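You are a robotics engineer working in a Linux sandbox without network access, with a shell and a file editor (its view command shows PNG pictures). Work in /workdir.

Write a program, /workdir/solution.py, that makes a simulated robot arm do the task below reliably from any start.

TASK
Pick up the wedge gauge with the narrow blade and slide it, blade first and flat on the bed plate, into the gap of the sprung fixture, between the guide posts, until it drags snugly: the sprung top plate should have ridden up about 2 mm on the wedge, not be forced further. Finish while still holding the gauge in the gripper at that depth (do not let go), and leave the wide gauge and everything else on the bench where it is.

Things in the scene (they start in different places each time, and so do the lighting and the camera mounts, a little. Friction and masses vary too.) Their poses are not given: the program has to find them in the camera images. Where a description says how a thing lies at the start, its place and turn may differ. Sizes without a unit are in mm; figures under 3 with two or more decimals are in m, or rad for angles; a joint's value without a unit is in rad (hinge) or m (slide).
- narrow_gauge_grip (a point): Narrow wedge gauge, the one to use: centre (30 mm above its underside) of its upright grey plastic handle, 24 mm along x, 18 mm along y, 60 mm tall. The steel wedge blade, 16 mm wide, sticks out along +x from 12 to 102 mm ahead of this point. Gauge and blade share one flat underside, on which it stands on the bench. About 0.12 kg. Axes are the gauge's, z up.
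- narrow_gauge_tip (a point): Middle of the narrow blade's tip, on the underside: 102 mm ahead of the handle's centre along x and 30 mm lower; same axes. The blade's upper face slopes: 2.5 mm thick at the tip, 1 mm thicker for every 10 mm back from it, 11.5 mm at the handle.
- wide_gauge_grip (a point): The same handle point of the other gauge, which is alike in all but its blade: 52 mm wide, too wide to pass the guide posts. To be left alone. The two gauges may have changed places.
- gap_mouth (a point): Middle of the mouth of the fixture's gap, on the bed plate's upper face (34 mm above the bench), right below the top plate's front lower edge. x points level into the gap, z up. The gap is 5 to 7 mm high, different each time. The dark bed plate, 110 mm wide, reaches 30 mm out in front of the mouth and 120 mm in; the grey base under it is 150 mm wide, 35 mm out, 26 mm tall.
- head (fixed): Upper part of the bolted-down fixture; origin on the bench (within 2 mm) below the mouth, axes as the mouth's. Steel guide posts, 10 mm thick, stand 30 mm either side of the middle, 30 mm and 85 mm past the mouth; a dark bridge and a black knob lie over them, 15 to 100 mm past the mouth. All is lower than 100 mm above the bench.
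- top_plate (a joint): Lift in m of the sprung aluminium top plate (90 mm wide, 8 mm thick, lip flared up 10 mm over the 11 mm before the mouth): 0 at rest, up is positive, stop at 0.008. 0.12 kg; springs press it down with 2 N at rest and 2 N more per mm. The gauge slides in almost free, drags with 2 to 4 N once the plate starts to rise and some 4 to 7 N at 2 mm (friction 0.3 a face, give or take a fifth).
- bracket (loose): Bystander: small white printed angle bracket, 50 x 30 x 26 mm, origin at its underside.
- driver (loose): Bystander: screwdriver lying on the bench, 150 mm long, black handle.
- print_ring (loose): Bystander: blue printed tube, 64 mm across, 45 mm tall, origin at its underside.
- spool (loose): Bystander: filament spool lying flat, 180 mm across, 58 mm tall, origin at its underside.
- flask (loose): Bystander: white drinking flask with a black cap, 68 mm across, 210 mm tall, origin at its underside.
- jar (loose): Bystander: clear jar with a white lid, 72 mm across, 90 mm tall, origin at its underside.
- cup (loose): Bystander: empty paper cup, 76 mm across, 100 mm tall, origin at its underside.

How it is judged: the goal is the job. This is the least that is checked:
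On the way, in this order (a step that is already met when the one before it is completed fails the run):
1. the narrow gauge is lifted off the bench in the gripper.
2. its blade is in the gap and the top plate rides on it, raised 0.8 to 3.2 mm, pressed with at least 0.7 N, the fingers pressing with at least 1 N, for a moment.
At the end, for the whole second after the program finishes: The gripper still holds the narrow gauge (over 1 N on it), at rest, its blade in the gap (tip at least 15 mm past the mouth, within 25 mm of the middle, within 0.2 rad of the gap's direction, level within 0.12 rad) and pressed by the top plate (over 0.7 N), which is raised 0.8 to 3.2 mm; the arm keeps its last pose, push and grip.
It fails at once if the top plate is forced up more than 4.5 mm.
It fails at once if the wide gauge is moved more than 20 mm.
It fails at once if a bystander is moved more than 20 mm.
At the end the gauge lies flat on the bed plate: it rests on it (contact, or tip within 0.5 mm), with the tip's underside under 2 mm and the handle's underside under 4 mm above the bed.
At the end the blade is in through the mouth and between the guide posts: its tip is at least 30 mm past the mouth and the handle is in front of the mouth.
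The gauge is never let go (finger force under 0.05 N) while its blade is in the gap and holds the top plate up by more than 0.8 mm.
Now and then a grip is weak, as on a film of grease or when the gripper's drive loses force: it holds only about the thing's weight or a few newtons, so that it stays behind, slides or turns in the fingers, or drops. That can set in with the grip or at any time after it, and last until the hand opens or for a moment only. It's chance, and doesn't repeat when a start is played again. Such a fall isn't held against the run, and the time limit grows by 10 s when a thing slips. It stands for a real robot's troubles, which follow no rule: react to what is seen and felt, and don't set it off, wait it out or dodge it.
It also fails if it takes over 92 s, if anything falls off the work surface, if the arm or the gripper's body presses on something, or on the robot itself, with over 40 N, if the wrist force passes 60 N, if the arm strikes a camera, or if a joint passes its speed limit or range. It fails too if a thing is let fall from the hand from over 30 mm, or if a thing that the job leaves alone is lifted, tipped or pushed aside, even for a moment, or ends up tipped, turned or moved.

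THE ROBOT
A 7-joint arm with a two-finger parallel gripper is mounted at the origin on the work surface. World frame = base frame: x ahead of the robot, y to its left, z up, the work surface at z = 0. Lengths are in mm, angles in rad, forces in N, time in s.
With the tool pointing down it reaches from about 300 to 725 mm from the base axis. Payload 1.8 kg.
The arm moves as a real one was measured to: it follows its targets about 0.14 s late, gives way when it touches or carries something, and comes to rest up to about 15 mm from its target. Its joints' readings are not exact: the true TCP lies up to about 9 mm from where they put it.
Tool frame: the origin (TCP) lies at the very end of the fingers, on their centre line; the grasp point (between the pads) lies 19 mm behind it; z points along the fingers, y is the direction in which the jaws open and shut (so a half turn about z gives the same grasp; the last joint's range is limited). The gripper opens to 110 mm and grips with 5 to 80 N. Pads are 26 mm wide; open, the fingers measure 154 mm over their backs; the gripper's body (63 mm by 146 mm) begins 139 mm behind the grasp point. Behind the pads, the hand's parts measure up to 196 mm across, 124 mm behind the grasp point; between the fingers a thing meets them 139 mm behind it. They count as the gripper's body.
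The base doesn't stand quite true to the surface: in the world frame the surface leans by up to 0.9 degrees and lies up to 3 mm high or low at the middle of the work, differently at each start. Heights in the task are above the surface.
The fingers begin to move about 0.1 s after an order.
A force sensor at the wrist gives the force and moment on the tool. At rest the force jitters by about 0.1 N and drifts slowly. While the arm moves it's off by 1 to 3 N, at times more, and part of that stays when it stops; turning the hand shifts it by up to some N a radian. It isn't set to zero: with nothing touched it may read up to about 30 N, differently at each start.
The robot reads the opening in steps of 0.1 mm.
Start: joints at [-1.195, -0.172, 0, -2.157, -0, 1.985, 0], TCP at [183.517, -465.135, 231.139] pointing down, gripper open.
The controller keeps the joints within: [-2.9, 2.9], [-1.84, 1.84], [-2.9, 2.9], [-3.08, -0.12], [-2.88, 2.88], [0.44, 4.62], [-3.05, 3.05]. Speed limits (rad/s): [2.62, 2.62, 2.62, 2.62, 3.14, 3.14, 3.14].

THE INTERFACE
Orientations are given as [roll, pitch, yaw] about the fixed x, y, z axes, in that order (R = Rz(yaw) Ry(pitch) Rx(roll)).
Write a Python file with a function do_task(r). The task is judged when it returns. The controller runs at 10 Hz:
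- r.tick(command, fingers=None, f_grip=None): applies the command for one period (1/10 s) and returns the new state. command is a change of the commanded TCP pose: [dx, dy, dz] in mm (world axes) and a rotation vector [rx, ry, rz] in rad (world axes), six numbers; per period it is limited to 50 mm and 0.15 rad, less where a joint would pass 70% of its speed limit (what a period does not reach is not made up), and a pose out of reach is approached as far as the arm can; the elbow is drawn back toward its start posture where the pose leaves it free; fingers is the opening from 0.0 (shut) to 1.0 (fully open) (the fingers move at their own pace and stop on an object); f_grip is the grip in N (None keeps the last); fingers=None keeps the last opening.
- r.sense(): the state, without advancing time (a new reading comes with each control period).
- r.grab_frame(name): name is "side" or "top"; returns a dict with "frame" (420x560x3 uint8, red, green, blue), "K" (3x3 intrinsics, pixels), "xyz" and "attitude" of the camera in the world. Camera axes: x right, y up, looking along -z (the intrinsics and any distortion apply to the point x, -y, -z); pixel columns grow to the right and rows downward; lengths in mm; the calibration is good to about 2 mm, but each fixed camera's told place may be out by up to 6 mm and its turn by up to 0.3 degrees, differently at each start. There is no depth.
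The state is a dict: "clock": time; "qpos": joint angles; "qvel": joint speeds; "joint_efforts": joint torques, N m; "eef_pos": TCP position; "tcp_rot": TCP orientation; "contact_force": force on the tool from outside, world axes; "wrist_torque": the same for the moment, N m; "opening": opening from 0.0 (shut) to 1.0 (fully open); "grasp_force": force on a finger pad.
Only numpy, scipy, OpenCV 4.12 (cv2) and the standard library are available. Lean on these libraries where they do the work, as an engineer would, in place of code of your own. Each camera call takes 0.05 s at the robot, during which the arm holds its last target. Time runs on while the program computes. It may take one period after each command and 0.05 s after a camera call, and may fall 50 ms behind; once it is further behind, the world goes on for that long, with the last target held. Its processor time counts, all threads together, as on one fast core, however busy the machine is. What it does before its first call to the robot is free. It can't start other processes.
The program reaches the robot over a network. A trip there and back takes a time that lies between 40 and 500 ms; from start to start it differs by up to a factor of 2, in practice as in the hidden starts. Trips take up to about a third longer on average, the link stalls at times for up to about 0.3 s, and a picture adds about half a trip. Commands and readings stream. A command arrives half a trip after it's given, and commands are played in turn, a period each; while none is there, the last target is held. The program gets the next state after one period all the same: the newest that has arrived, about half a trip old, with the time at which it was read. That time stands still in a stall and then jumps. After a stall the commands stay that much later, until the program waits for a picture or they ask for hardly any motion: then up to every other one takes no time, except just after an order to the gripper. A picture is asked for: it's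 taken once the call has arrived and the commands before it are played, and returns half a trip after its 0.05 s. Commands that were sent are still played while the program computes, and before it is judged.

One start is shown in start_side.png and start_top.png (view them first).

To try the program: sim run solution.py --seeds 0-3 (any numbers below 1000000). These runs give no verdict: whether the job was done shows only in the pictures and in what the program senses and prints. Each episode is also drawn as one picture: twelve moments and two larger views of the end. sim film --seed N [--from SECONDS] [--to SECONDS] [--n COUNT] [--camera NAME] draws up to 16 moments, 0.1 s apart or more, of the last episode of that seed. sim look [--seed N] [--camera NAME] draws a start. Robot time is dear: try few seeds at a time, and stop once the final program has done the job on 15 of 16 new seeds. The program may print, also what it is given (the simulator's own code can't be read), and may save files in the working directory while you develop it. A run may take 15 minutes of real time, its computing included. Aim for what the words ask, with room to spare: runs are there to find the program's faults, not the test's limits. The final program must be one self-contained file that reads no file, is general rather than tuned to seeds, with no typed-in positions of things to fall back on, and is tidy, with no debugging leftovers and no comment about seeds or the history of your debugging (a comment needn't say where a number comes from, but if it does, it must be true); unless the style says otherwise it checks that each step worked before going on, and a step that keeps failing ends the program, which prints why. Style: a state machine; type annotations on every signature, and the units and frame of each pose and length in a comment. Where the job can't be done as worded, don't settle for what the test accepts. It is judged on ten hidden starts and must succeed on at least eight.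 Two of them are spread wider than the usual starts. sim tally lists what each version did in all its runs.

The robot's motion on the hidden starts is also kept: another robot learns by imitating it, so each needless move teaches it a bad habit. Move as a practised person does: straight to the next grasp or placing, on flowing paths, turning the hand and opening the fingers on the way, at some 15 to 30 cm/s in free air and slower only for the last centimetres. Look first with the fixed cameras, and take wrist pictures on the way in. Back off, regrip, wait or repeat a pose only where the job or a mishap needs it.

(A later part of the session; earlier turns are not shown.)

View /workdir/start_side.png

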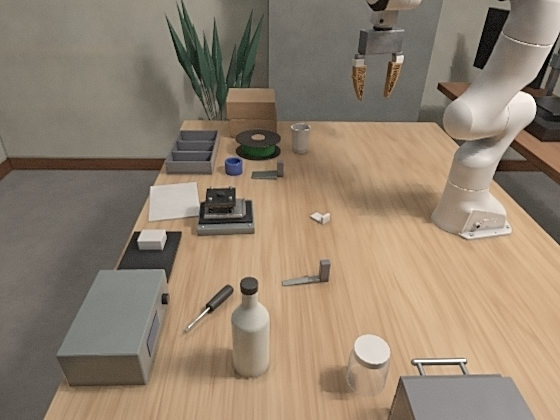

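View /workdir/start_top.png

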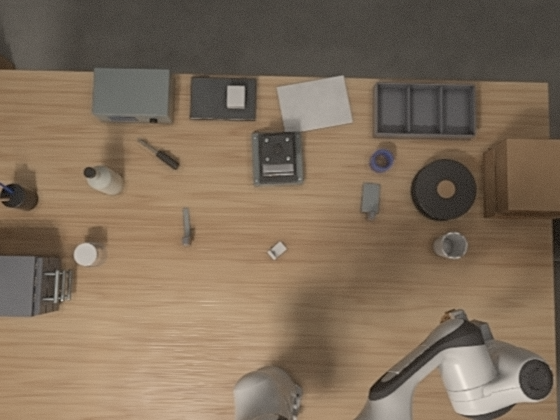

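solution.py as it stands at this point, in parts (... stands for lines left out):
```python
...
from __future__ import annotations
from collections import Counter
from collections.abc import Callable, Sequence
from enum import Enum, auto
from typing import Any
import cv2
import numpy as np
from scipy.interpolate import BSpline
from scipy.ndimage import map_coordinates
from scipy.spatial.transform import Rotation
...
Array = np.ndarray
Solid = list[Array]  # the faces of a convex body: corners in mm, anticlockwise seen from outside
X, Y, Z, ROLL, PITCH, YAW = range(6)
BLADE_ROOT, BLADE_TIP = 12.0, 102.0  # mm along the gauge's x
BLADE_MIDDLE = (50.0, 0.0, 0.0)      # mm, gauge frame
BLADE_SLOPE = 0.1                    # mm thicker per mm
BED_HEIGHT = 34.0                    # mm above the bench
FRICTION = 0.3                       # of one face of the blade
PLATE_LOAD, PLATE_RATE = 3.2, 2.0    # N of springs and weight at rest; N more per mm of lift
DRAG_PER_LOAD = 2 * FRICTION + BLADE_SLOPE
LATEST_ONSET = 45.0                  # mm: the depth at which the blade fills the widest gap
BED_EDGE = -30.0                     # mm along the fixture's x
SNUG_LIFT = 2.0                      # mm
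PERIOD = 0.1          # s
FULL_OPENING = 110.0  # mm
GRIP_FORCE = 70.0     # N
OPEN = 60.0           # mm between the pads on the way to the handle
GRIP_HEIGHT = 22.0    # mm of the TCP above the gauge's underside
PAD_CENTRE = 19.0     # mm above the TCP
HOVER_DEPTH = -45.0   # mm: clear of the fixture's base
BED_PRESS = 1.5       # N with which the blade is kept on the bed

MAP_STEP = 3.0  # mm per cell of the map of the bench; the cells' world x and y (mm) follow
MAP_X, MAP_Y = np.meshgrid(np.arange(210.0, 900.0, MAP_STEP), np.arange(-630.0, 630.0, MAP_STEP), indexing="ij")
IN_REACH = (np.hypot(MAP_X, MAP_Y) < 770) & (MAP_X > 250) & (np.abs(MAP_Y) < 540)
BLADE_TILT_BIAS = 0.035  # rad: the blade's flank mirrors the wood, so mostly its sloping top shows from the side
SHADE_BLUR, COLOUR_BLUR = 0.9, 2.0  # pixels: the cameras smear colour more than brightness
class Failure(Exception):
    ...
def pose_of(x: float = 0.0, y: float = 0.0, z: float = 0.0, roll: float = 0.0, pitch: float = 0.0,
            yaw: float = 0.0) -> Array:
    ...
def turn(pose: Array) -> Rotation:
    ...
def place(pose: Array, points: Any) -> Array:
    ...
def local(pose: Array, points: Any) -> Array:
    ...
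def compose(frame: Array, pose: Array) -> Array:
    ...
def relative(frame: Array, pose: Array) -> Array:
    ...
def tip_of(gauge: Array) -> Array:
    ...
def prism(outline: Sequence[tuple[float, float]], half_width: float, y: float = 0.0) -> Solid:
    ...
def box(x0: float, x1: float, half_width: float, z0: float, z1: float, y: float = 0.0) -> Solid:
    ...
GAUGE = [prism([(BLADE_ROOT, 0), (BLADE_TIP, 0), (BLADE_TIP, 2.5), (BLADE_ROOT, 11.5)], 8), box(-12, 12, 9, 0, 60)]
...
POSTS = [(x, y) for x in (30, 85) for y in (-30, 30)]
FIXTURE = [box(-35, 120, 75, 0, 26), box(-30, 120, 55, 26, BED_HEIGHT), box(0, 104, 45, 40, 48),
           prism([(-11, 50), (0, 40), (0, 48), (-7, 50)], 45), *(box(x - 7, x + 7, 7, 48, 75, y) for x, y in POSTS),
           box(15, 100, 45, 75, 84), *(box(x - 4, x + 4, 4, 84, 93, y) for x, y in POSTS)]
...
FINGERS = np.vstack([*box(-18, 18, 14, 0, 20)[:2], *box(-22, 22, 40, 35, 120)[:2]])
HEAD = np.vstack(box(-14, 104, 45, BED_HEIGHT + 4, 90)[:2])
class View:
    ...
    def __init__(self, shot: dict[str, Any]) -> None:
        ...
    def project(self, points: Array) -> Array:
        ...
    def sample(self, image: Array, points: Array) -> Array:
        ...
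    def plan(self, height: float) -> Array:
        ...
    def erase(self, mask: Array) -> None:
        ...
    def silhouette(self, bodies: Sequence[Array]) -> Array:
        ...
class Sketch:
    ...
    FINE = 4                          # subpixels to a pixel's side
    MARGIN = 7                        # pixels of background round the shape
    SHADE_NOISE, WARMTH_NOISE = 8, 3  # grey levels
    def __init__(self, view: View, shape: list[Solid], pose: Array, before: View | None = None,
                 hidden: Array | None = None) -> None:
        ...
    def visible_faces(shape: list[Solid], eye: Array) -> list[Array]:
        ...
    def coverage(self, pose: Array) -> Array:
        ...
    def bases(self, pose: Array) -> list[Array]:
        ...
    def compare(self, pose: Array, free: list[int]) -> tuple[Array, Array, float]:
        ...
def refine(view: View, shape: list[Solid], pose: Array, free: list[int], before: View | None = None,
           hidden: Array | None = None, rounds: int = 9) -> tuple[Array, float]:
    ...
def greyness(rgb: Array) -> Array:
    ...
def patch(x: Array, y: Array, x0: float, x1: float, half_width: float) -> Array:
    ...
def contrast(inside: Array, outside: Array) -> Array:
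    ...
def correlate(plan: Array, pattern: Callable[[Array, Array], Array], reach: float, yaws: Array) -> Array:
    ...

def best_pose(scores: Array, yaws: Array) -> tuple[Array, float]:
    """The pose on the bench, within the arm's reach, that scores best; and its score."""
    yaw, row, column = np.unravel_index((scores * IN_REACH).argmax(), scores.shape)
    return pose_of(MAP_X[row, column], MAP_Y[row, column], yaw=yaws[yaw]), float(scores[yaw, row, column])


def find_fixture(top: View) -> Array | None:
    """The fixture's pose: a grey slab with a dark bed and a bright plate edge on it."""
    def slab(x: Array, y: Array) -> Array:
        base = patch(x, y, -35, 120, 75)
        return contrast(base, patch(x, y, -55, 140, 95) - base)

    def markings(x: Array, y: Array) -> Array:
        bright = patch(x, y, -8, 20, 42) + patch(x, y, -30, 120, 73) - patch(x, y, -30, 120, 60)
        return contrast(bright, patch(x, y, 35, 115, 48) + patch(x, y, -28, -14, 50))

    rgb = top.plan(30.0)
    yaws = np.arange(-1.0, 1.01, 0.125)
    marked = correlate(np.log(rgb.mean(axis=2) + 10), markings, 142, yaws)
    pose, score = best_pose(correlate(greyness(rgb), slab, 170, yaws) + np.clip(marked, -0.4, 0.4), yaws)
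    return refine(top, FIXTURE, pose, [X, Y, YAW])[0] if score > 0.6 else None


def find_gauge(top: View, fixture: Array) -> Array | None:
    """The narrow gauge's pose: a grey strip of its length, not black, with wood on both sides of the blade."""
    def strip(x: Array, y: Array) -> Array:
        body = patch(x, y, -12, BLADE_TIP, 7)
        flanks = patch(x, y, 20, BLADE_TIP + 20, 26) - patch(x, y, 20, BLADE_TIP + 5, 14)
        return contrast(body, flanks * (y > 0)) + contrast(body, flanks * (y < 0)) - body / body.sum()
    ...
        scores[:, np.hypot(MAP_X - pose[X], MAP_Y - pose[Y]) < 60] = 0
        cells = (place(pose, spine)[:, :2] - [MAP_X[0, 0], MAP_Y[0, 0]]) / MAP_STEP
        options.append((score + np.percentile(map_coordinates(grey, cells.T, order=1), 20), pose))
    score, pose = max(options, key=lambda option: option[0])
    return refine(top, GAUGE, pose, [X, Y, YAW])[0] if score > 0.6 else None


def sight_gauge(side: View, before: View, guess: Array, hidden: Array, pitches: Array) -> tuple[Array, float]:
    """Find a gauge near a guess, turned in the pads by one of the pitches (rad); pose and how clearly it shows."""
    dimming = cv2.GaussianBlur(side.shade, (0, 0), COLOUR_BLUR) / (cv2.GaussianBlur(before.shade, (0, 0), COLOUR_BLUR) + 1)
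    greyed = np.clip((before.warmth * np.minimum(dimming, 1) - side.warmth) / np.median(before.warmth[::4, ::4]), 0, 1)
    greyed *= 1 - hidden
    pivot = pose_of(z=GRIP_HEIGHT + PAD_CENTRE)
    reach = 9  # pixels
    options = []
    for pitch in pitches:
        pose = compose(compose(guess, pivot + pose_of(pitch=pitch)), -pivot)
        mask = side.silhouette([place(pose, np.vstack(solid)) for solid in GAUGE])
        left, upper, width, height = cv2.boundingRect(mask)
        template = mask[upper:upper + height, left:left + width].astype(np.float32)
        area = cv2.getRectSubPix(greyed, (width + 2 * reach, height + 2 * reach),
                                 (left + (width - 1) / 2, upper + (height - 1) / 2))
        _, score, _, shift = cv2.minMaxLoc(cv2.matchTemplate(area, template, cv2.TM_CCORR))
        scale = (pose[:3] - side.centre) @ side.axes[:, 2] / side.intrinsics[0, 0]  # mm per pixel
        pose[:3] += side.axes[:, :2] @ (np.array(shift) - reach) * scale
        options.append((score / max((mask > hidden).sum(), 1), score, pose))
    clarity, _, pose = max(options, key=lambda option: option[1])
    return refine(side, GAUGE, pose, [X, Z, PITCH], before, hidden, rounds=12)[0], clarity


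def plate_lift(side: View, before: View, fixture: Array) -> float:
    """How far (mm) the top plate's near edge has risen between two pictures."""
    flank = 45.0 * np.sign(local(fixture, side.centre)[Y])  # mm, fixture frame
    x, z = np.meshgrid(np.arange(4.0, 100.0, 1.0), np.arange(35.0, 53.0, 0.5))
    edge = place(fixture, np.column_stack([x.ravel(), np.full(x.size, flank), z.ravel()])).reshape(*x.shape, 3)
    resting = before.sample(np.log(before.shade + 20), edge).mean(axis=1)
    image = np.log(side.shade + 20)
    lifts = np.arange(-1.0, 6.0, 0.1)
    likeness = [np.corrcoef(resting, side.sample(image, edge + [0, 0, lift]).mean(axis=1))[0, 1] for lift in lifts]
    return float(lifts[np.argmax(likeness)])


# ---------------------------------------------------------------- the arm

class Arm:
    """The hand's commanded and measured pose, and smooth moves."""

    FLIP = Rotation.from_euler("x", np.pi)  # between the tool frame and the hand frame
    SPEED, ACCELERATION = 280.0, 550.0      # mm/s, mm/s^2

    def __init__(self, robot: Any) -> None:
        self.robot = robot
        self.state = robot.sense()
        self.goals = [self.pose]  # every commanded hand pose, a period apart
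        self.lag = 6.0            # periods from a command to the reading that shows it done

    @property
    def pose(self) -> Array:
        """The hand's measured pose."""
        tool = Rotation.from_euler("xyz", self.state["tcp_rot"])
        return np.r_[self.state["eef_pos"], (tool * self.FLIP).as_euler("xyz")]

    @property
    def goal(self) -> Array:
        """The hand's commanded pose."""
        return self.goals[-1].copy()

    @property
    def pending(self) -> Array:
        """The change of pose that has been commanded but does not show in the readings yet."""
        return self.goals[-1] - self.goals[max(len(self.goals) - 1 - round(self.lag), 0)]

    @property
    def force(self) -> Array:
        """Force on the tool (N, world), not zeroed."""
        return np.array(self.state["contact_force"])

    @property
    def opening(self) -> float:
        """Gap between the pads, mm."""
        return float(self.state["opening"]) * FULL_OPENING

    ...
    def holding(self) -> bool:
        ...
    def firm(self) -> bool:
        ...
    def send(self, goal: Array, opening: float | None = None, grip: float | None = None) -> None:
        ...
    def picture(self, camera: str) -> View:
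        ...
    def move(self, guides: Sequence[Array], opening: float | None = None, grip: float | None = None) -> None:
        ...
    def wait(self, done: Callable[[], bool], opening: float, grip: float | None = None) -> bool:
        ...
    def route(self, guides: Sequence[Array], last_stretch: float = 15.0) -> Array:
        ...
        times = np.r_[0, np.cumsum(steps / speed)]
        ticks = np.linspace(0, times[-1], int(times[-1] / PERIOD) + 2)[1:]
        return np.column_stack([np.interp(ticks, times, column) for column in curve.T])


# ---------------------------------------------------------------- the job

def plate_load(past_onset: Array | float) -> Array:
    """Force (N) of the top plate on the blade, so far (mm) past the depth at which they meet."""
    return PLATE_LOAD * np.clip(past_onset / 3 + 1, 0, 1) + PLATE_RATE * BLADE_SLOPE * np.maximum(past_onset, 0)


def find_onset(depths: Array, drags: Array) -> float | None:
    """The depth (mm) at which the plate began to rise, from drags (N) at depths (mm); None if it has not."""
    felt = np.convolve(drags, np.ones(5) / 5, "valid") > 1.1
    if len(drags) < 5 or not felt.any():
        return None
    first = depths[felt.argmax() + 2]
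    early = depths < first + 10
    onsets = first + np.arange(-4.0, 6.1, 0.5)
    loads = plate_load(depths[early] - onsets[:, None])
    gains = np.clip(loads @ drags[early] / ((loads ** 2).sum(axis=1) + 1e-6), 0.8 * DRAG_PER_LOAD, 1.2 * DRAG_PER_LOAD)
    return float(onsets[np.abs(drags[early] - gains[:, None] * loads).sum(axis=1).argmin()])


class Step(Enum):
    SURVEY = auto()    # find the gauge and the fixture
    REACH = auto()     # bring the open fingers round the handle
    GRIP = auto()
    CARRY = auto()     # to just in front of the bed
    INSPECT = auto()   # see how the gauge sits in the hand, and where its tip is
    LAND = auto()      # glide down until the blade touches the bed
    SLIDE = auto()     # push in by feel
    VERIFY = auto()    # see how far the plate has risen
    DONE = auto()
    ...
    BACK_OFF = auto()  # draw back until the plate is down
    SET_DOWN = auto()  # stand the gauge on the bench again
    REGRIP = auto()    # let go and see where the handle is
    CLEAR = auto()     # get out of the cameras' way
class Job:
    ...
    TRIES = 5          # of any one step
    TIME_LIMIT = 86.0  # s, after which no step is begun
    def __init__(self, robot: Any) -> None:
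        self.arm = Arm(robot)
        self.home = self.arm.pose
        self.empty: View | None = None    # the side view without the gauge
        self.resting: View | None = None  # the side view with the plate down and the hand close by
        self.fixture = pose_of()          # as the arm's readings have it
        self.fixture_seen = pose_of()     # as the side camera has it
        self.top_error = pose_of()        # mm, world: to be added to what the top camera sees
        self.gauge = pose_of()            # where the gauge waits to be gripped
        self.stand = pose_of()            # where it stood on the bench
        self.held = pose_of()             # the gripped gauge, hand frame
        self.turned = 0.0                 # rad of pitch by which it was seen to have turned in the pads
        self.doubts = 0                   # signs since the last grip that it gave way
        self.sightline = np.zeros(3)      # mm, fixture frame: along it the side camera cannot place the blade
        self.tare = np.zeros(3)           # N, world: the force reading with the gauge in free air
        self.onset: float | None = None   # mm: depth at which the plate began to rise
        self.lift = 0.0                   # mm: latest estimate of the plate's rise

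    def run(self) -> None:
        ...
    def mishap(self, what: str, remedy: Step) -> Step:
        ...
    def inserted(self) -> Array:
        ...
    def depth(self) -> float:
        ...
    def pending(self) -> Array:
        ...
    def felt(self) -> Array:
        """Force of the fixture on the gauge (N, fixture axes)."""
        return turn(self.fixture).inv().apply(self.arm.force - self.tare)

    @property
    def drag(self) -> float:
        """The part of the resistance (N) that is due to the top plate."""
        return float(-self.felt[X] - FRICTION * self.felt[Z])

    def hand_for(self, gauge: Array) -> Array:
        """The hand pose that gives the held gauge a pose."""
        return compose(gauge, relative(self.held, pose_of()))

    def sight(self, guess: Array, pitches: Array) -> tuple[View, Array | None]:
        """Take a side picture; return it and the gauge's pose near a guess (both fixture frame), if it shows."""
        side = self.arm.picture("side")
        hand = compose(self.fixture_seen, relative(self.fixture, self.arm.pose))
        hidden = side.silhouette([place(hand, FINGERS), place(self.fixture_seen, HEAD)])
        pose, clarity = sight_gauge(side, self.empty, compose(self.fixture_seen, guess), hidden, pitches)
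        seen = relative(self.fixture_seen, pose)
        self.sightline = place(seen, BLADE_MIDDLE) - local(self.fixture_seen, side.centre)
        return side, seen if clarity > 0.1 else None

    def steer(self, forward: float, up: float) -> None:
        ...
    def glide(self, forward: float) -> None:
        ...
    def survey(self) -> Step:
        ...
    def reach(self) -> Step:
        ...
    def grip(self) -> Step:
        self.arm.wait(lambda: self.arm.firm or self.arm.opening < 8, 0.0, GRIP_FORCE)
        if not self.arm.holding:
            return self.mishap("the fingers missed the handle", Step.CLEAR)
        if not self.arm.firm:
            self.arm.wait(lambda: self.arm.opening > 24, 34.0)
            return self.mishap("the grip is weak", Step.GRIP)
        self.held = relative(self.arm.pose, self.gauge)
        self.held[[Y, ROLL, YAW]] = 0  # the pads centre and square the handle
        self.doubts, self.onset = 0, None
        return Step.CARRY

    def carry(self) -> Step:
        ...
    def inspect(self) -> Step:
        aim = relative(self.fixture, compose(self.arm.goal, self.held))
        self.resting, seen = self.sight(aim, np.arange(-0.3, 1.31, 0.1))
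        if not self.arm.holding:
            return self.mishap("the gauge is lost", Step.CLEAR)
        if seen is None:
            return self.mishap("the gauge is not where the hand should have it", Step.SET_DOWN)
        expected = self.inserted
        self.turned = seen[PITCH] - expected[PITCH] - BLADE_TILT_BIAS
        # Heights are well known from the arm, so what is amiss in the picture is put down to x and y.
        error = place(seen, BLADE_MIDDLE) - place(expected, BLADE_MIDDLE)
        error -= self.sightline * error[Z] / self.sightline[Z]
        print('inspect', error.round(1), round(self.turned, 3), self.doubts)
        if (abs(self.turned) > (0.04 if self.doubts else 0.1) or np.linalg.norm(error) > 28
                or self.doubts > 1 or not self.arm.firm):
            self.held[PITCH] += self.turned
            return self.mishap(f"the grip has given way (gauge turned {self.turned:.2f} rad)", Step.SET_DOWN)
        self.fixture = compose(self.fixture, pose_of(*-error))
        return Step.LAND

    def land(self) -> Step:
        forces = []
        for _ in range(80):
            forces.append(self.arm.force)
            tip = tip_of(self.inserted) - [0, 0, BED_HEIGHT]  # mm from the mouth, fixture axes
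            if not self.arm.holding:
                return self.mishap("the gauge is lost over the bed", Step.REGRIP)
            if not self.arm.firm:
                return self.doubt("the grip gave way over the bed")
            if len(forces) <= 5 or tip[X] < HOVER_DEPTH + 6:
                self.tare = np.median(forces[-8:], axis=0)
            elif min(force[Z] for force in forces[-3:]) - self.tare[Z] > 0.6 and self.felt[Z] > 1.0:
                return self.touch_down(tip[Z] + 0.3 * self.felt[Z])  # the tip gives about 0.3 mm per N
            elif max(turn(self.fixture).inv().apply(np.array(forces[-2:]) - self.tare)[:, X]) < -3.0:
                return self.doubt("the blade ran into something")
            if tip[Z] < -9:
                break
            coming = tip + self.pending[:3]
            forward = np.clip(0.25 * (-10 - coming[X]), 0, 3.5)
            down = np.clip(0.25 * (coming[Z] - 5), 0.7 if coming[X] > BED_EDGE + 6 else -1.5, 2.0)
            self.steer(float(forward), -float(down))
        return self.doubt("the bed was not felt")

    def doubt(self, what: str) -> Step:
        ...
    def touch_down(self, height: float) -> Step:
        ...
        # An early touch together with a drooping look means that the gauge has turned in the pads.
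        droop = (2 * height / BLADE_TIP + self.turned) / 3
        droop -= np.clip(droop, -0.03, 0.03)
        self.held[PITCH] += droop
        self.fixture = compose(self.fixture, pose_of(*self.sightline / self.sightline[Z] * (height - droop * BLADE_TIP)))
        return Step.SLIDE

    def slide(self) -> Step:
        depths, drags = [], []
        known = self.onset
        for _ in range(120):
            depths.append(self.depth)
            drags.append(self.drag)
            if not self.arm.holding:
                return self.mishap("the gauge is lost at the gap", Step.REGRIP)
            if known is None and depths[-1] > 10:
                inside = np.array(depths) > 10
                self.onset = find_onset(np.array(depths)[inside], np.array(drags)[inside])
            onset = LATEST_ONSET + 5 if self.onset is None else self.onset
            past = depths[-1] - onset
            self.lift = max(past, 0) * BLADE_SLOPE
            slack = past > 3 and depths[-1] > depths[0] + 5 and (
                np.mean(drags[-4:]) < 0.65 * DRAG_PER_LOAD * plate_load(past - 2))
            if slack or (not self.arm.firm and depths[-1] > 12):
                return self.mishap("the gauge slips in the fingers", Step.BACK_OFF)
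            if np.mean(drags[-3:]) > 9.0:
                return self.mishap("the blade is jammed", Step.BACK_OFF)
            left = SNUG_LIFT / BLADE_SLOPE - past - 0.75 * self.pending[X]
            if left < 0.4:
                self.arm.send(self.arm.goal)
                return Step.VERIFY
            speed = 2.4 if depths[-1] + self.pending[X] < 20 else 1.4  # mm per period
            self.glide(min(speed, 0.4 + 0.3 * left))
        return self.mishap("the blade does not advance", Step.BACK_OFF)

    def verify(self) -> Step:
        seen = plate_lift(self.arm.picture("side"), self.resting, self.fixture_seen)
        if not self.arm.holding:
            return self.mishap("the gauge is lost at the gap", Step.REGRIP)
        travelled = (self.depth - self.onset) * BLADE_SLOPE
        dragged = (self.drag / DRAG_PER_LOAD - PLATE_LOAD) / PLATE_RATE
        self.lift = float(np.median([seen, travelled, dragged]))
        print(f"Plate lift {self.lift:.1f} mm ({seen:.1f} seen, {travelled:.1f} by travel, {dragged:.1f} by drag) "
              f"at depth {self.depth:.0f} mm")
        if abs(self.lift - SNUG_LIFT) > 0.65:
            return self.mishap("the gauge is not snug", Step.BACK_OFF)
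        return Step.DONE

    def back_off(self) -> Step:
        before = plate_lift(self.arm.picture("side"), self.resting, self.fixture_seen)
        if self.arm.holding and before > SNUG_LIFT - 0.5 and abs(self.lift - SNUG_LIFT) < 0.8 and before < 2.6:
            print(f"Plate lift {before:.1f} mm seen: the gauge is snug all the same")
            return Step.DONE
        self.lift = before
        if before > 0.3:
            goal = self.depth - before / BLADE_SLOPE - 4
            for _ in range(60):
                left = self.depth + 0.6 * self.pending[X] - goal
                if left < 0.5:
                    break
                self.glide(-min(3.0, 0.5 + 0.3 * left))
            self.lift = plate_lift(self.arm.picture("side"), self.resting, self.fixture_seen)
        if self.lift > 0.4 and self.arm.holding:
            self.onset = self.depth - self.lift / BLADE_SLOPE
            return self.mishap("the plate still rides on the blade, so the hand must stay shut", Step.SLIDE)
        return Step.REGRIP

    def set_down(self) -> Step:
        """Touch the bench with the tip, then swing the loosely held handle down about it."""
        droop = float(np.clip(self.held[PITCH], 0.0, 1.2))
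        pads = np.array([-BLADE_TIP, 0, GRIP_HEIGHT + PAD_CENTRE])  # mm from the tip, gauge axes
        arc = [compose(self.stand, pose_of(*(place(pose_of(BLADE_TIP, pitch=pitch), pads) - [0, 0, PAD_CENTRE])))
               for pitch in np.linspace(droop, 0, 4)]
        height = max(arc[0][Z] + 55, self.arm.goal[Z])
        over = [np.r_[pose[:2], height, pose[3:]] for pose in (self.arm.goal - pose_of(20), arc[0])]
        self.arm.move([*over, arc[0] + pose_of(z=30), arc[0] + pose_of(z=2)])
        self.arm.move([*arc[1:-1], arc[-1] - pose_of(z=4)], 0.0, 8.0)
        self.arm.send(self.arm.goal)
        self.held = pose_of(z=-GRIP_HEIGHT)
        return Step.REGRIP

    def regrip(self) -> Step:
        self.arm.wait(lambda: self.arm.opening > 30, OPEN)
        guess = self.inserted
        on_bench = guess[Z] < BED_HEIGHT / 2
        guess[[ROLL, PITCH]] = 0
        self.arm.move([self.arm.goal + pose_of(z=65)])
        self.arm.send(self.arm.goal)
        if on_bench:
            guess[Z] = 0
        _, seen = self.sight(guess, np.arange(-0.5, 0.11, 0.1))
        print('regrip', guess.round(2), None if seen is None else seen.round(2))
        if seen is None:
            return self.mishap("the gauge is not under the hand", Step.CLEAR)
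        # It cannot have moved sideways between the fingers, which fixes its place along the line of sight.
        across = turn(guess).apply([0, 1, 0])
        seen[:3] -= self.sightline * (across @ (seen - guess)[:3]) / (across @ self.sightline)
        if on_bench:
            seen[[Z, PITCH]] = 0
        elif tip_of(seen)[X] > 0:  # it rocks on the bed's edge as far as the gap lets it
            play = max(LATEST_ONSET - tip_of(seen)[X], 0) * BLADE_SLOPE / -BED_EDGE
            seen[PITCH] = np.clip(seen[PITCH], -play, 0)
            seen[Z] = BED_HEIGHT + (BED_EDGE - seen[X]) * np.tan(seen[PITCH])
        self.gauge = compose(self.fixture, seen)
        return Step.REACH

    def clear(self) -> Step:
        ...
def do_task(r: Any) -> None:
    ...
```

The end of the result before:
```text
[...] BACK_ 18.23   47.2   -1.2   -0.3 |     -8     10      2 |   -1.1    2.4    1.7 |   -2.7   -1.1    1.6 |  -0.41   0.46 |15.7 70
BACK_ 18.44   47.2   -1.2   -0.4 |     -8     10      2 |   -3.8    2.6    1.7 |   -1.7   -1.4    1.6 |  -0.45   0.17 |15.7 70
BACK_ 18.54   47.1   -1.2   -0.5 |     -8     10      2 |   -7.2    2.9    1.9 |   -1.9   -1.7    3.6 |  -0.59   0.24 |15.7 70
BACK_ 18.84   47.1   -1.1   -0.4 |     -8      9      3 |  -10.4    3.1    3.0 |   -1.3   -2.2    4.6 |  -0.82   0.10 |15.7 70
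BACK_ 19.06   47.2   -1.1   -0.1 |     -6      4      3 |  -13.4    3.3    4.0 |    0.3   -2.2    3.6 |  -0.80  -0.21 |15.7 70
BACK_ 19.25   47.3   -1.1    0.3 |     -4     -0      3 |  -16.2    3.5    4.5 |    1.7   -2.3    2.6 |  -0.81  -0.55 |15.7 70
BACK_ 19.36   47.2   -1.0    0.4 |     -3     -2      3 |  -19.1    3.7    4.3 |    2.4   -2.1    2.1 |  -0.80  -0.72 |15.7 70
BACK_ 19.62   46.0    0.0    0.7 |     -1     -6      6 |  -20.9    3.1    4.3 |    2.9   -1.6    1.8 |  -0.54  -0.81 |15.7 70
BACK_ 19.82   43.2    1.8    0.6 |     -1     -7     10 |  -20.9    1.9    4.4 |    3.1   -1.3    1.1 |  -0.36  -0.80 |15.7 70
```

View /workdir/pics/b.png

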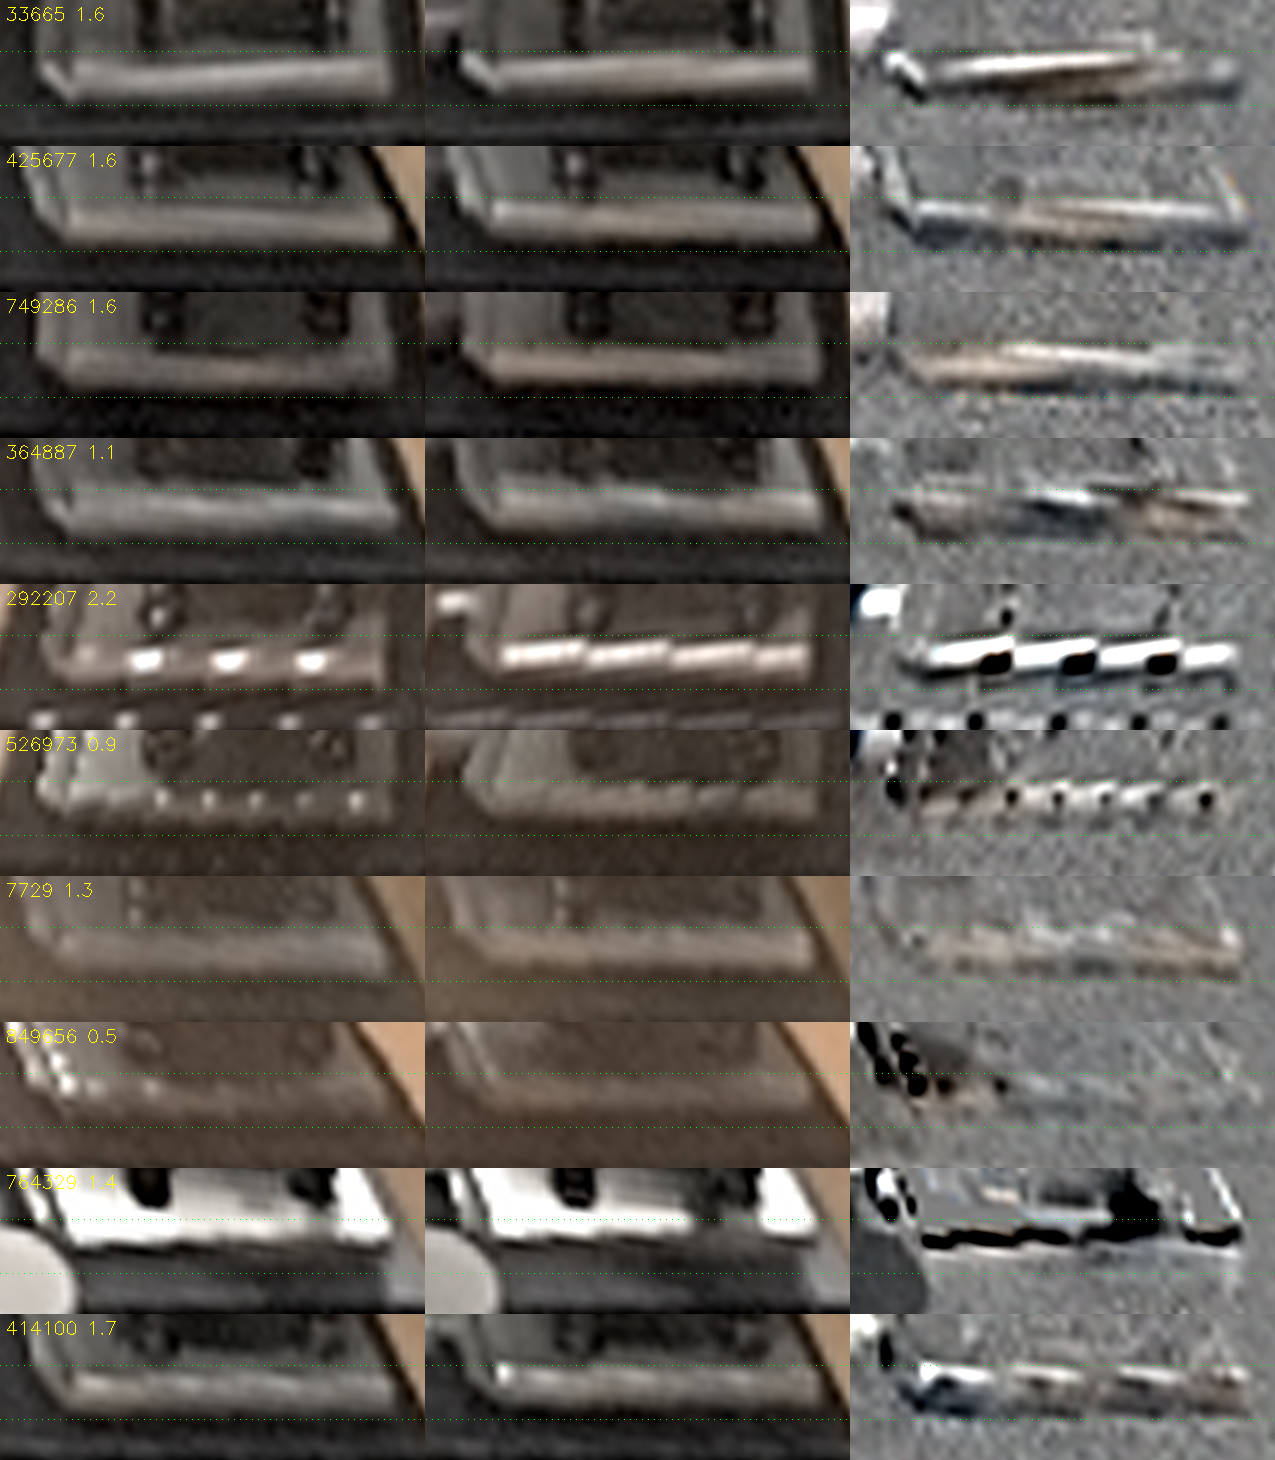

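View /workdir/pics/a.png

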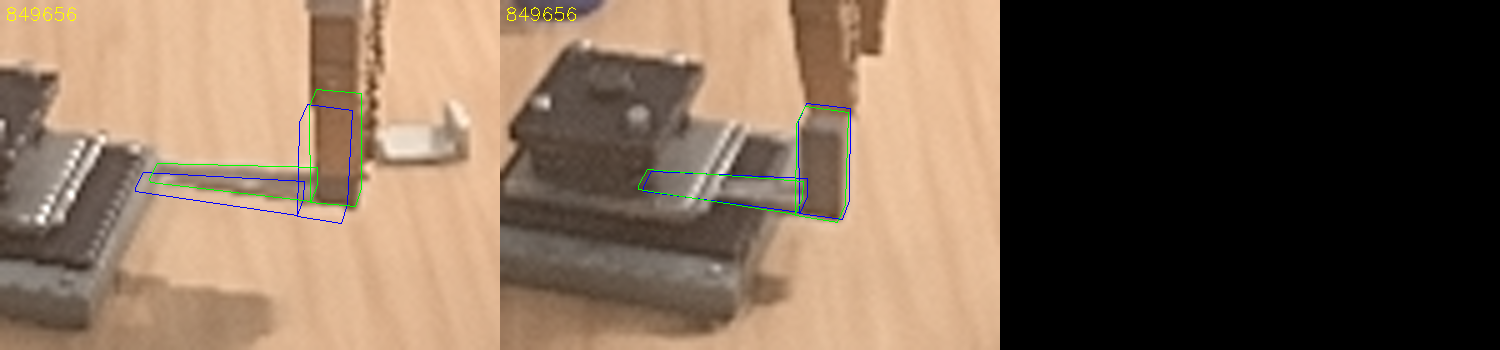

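```bash
cd /workdir; python - <<'E'
s=open('solution.py').read()
def rep(a,b):
    global s
    assert s.count(a)==1,a
    s=s.replace(a,b)
def cut(a,b,new):
    global s
    i=s.index(a);j=s.index(b,i);s=s[:i]+new+s[j:]
i=s.index('def plate_lift(');j=s.index('# ---------------------------------------------------------------- the arm')
open('dev/lift.py','w').write(s[i:j]); s=s[:i]+s[j:]
cut('def sight_gauge(','# ---------------------------------------------------------------- the arm','''def novelty(side: View, before: View) -> Array:
    """How much each pixel has lost of the wood's colour or changed in shade, beyond what soft shadows do."""
    ratio = cv2.GaussianBlur(side.shade + 10, (0, 0), COLOUR_BLUR) / cv2.GaussianBlur(before.shade + 10, (0, 0), COLOUR_BLUR)
    greyed = (before.warmth * np.minimum(ratio, 1) - side.warmth) / np.median(before.warmth[::4, ::4])
    shaded = np.clip(128 + 100 * np.log((side.shade + 10) / (before.shade + 10)), 0, 255).astype(np.uint8)
    sharp = cv2.absdiff(shaded, cv2.medianBlur(shaded, 31)).astype(np.float32) / 100
    return np.clip(greyed, 0, 0.6) + np.clip(sharp, 0, 0.4)


def sight_gauge(side: View, before: View, guess: Array, hidden: Array, pitches: Array) -> tuple[Array, float]:
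    """Find a gauge near a guess, turned in the pads by one of the pitches (rad); pose and how clearly it shows."""
    evidence = novelty(side, before) * (1 - hidden)
    pivot = pose_of(z=GRIP_HEIGHT + PAD_CENTRE)  # gauge frame
    reach = 9  # pixels
    options = []
    for pitch in pitches:
        pose = compose(compose(guess, pivot + pose_of(pitch=pitch)), -pivot)
        mask = side.silhouette([place(pose, np.vstack(solid)) for solid in GAUGE])
        left, upper, width, height = cv2.boundingRect(mask)
        if width == 0:
            raise Failure("the gauge lies outside the side picture")
        template = mask[upper:upper + height, left:left + width].astype(np.float32)
        area = cv2.getRectSubPix(evidence, (width + 2 * reach, height + 2 * reach),
                                 (left + (width - 1) / 2, upper + (height - 1) / 2))
        _, score, _, shift = cv2.minMaxLoc(cv2.matchTemplate(area, template, cv2.TM_CCORR))
        scale = (pose[:3] - side.centre) @ side.axes[:, 2] / side.intrinsics[0, 0]  # mm per pixel
        pose[:3] += side.axes[:, :2] @ (np.array(shift) - reach) * scale
        options.append((score, pose))
    pose = refine(side, GAUGE, max(options, key=lambda option: option[0])[1], [X, Z, PITCH], before, hidden, 12)[0]
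    shown = side.silhouette([place(pose, np.vstack(solid)) for solid in GAUGE]) > hidden
    return pose, float(evidence[shown].sum() / max(shown.sum(), 40))


''')
cut('''    @property
    def force(''','''    @property
    def opening''','''    @property
    def wrench(self) -> Array:
        """Force (N) and moment (N m) on the tool as two rows; world axes, not zeroed."""
        return np.array([self.state["contact_force"], self.state["wrist_torque"]])

''')
rep('''        self.resting: View | None = None  # the side view with the plate down and the hand close by
''','')
rep('''np.zeros(3)           # N, world: the force reading with the gauge in free air''','''np.zeros((2, 3))      # N and N m, world: the wrench with the gauge in free air''')
rep('''        self.lift = 0.0                   # mm: latest estimate of the plate's rise
''','''        self.trace = Trace()              # what was felt on the way into the gap
''')
rep('''        self.onset: float | None = None   # mm: depth at which the plate began to rise
''','')
rep('self.doubts, self.onset = 0, None','self.doubts, self.trace = 0, Trace()')
rep('apply(self.arm.force - self.tare)','apply(self.arm.wrench - self.tare)[0]')
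cut('''    @property
    def drag''','    def hand_for','''    @property
    def strain(self) -> float:
        """Resistance to the gauge (N) as the wrist's moment shows it: much steadier than the force reading."""
        return float(turn(self.fixture).inv().apply(self.arm.wrench - self.tare)[1, Y] / WRIST_LEVER)

    def feel(self) -> None:
        """Add the present reading to the trace."""
        by_force = -self.felt[X] - FRICTION * self.felt[Z]  # less the friction due to the hand's own press
        self.trace.add(self.depth, (by_force + self.strain) / 2, self.strain)

''')
rep('''BED_PRESS = 1.5 ''','''WRIST_LEVER = 0.285   # N m at the wrist per N of drag on the blade, as measured
BED_PRESS = 1.5 ''')
rep('-> tuple[View, Array | None]:','-> Array | None:')
rep('''"""Take a side picture; return it and the gauge's pose near a guess (both fixture frame), if it shows."""''','''"""The gauge's pose in a new side picture, near a guess (both fixture frame); None if it does not show."""''')
rep('return side, seen if clarity > 0.1','return seen if clarity > 0.14')
rep('self.resting, seen = self.sight','seen = self.sight');rep('_, seen = self.sight','seen = self.sight')
rep('''        forces = []
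        for _ in range(80):
            forces.append(self.arm.force)
''','''        wrenches = []
        for _ in range(80):
            wrenches.append(self.arm.wrench)
            forces = turn(self.fixture).inv().apply((np.array(wrenches[-3:]) - self.tare)[:, 0])
''')
rep('''len(forces) <= 5 or tip[X] < HOVER_DEPTH + 6:
                self.tare = np.median(forces[-8:], axis=0)
            elif min(force[Z] for force in forces[-3:]) - self.tare[Z] > 0.6 and self.felt[Z] > 1.0:''','''len(wrenches) <= 5 or tip[X] < HOVER_DEPTH + 6:
                self.tare = np.median(wrenches[-8:], axis=0)
            elif forces[:, Z].min() > 0.6 and forces[-1, Z] > 1.0:''')
rep('max(turn(self.fixture).inv().apply(np.array(forces[-2:]) - self.tare)[:, X]) < -3.0','forces[-2:, X].max() < -3.0')
cut('def plate_load(','class Step(','''class Trace:
    """Depths (mm) and resistances (N) on the way into the gap, and what they tell of the top plate."""

    FIRST_DEPTH = 10.0  # mm: the plate cannot be met before this

    def __init__(self) -> None:
        self.depths, self.drags, self.strains = np.zeros((3, 0))
        self.onset: float | None = None  # mm: depth at which the plate began to rise

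    def add(self, depth: float, drag: float, strain: float) -> None:
        """Take in a reading, and fit the step and ramp of the plate's load to the drags so far."""
        if depth < self.FIRST_DEPTH:
            return
        self.depths = np.append(self.depths, depth)
        self.drags = np.append(self.drags, drag)
        self.strains = np.append(self.strains, strain)
        dragging = np.convolve(self.drags, np.ones(5) / 5, "valid") > 1.25
        if len(self.drags) < 5 or not dragging.any():
            return
        first = self.depths[dragging.argmax() + 2]
        early = self.depths < first + 10
        onsets = first + np.arange(-4.0, 6.1, 0.5)
        past = self.depths[early] - onsets[:, None]
        loads = PLATE_LOAD * np.clip(past / 3 + 1, 0, 1) + PLATE_RATE * BLADE_SLOPE * np.maximum(past, 0)
        gains = loads @ self.drags[early] / ((loads ** 2).sum(axis=1) + 1e-6)
        gains = np.clip(gains, 0.8 * DRAG_PER_LOAD, 1.3 * DRAG_PER_LOAD)
        self.onset = float(onsets[np.abs(self.drags[early] - gains[:, None] * loads).sum(axis=1).argmin()])

    @property
    def peak(self) -> float:
        """The greatest resistance so far, N."""
        return float(self.strains.max(initial=0.0))

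    @property
    def lift(self) -> float:
        """The plate's rise (mm), from how far the hand went while the resistance kept growing."""
        if self.onset is None:
            return 0.0
        return max(self.depths[np.argmax(self.strains > self.peak - 0.08)] - self.onset, 0.0) * BLADE_SLOPE

    @property
    def slipped(self) -> bool:
        """Whether the hand has gone on without the gauge: the resistance fell, stalled or never came."""
        if self.onset is None:
            return self.depths.max(initial=0.0) > LATEST_ONSET + 12
        recent = self.depths > self.depths[-1] - 6
        ramp = DRAG_PER_LOAD * PLATE_RATE * BLADE_SLOPE  # N per mm
        stalled = self.depths[-1] > self.onset + 6 and np.ptp(self.strains[recent]) < 0.25 * ramp * 6
        return stalled or self.strains[-2:].max() < self.peak - 0.6


''')
cut('    def slide(','    def set_down(','''    def slide(self) -> Step:
        for _ in range(120):
            self.feel()
            if not self.arm.holding:
                return self.mishap("the gauge is lost at the gap", Step.REGRIP)
            # A weakly held gauge is first taken far enough in for the gap to keep it when it is let go.
            if self.trace.slipped or (not self.arm.firm and self.depth > Trace.FIRST_DEPTH):
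                return self.mishap("the grip gives way in the gap", Step.VERIFY)
            if self.strain > 10.0:
                return self.mishap("the blade is jammed", Step.BACK_OFF)
            onset = LATEST_ONSET + 5 if self.trace.onset is None else self.trace.onset
            left = onset + SNUG_LIFT / BLADE_SLOPE - self.depth - 0.75 * self.pending[X]
            if left < 0.4:
                return Step.VERIFY
            speed = 2.4 if self.depth + self.pending[X] < 20 else 1.4  # mm per period
            self.glide(min(speed, 0.4 + 0.3 * left))
        return self.mishap("the blade does not advance", Step.VERIFY)

    def verify(self) -> Step:
        for _ in range(round(self.arm.lag) + 2):  # until the readings show the hand at rest
            self.arm.send(self.arm.goal)
            self.feel()
        if not self.arm.holding:
            return self.mishap("the gauge is lost at the gap", Step.REGRIP)
        report = f"plate lift {self.trace.lift:.1f} mm, drag {self.trace.peak:.1f} N, hand at depth {self.depth:.0f} mm"
        if abs(self.trace.lift - SNUG_LIFT) < 0.6 and self.trace.peak > 3.3 and self.arm.firm:
            print(f"Snug: {report}")
            return Step.DONE
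        return self.mishap(f"not snug or not firmly held ({report})", Step.BACK_OFF)

    def back_off(self) -> Step:
        """The hand may open only with the plate down: if it was hardly touched, or once its drag is felt to end."""
        if self.trace.peak < 2.5:
            return Step.REGRIP
        start, pulls = self.depth, []
        travel = start - (self.trace.onset or 0.0) + 8  # mm
        for _ in range(70):
            wound_up = (turn(self.fixture).inv().apply((self.arm.goal - self.arm.pose)[:3])[X] < -16)
            self.glide(-1.4 if wound_up else -3.0)
            pulls.append(-self.strain)
            if max(pulls) > 1.6 and max(pulls[-3:]) < 0.9 or not self.arm.holding:
                return Step.REGRIP
            if start - self.depth > travel:
                break
        if self.trace.lift > 1.0 or max(pulls) < 1.6:
            raise Failure(f"the weak grip moves the gauge neither way; held at a lift of {self.trace.lift:.1f} mm")
        return Step.REGRIP

''')
rep('# see how far the plate has risen','# come to rest and judge how far the plate has risen')
open('solution.py','w').write(s)
E
cat > dev/t16.py <<'E'
import sys,pickle,glob,time; sys.path.insert(0,'.')
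from solution import *
for f in sorted(glob.glob('data/run_*.pkl')):
    d=pickle.load(open(f,'rb'))
    for i,k in d['notes'][:3]:
        if 'before' not in k: continue
        v=View(d['pics'][i]);b=View(d['pics'][1]);b.shade,b.warmth=k['before'];t=time.process_time()
        p,c=sight_gauge(v,b,k['guess'],k['hidden'],k['pitches']);t=time.process_time()-t
        _,c0=sight_gauge(v,b,k['guess']+pose_of(-150,0,0),k['hidden']*0,k['pitches'])
        print(f[9:-4],len(k['pitches']),'%.2f absent %.2f'%(c,c0),(place(p,BLADE_MIDDLE)-place(k['pose'],BLADE_MIDDLE)).round(1),'%.3f %.2fs'%(p[4]-k['pose'][4],t))
    # replay the slide
    T=Trace();fl=None;T0=None
    for e in d['log']:
        s=e['s'];R=turn(e['fixture']).inv()
        if e['tag']=='LAND' and T0 is None: T0=s['wrist_torque']
        if e['tag'] in('SLIDE','VERIFY') and e['tare'].shape==(3,):
            h=np.r_[s['eef_pos'],(Rotation.from_euler('xyz',s['tcp_rot'])*Arm.FLIP).as_euler('xyz')]
            F=R.apply(s['contact_force']-e['tare']);m=R.apply(s['wrist_torque']-T0)[1]/.285
            T.add(tip_of(relative(e['fixture'],compose(h,e['held'])))[0],(-F[0]-.3*F[2]+m)/2,m)
            if T.slipped and fl is None: fl=T.depths[-1]
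    if T.onset: print('    slide onset %.1f lift %.2f peak %.1f'%(T.onset,T.lift,T.peak),'pre %.2f'%np.convolve(T.drags[T.depths<T.onset-5],np.ones(5)/5).max(),'flag',fl)
E
OPENBLAS_NUM_THREADS=1 python dev/t16.py
```

```text
292207 17 0.68 absent 0.03 [2.6 1.2 0. ] -0.008 0.07s
    slide onset 45.8 lift 1.59 peak 4.7 pre 0.27 flag None
33665 17 0.76 absent 0.12 [0. 0. 0.] 0.000 0.04s
    slide onset 33.3 lift 1.64 peak 6.3 pre 0.33 flag None
    slide onset 32.5 lift 1.91 peak 6.3 pre 0.39 flag None
    slide onset 41.6 lift 1.87 peak 5.7 pre 0.55 flag None
    slide onset 38.9 lift 1.97 peak 6.3 pre 0.24 flag None
364887 17 0.61 absent 0.10 [0.2 0.1 0.3] -0.006 0.06s
    slide onset 26.6 lift 1.76 peak 4.8 pre 0.24 flag None
414100 17 0.70 absent 0.04 [0.5 5.1 3.4] -0.001 0.05s
    slide onset 42.0 lift 1.32 peak 5.2 pre 0.38 flag None
425677 17 0.47 absent 0.03 [0.2 2.4 1.6] -0.003 0.06s
425677 7 0.60 absent 0.01 [0.3 1.2 1. ] 0.001 0.03s
425677 17 0.49 absent 0.02 [2.2 5.  3.3] -0.002 0.06s
    slide onset 31.8 lift 1.63 peak 4.9 pre 0.37 flag None
440140 17 0.63 absent 0.04 [5.4 6.3 1.5] -0.053 0.06s
    slide onset 48.7 lift 1.72 peak 4.8 pre 0.43 flag None
526973 17 0.54 absent 0.03 [-0.2 -1.6 -1.1] 0.000 0.04s
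    slide onset 30.5 lift 1.56 peak 6.6 pre 0.42 flag None
566548 17 0.51 absent 0.02 [ 0.1 -0.1 -0.1] 0.000 0.05s
566548 7 0.55 absent 0.04 [-0.9 -1.7 -0.7] -0.006 0.03s
566548 17 0.49 absent 0.02 [-0.1  2.1  1.5] -0.006 0.04s
604399 17 0.54 absent 0.04 [-0.3 -1.6 -1. ] -0.002 0.04s
604399 7 0.43 absent 0.03 [ 1.2 -0.4 -0.4] -0.003 0.05s
604399 17 0.55 absent 0.03 [-0.3 -4.1 -2.8] 0.002 0.03s
665486 17 0.75 absent 0.05 [-0.2  0.8  0.5] -0.001 0.06s
665486 7 0.71 absent 0.05 [-0.3  0.2  0.2] -0.002 0.07s
665486 17 0.79 absent 0.05 [-0.   0.4  0.3] -0.000 0.04s
    slide onset 42.4 lift 1.58 peak 5.1 pre 0.40 flag None
749286 17 0.42 absent 0.08 [-0.8 -4.7 -3. ] -0.006 0.06s
    slide onset 38.7 lift 1.47 peak 4.8 pre 0.22 flag None
764329 17 0.92 absent 0.03 [-1.7  1.7  1. ] 0.006 0.04s
    slide onset 40.1 lift 1.54 peak 4.8 pre 0.49 flag None
7729 17 0.51 absent 0.02 [ 0.5 -0.1 -0.2] 0.000 0.03s
    slide onset 36.9 lift 1.60 peak 5.8 pre 0.29 flag None
849656 17 0.54 absent 0.02 [0.7 5.1 3.5] -0.002 0.03s
849656 7 0.39 absent 0.02 [-0.1  1.3  0.6] 0.005 0.04s
    slide onset 28.2 lift 1.53 peak 4.1 pre 0.19 flag None
```

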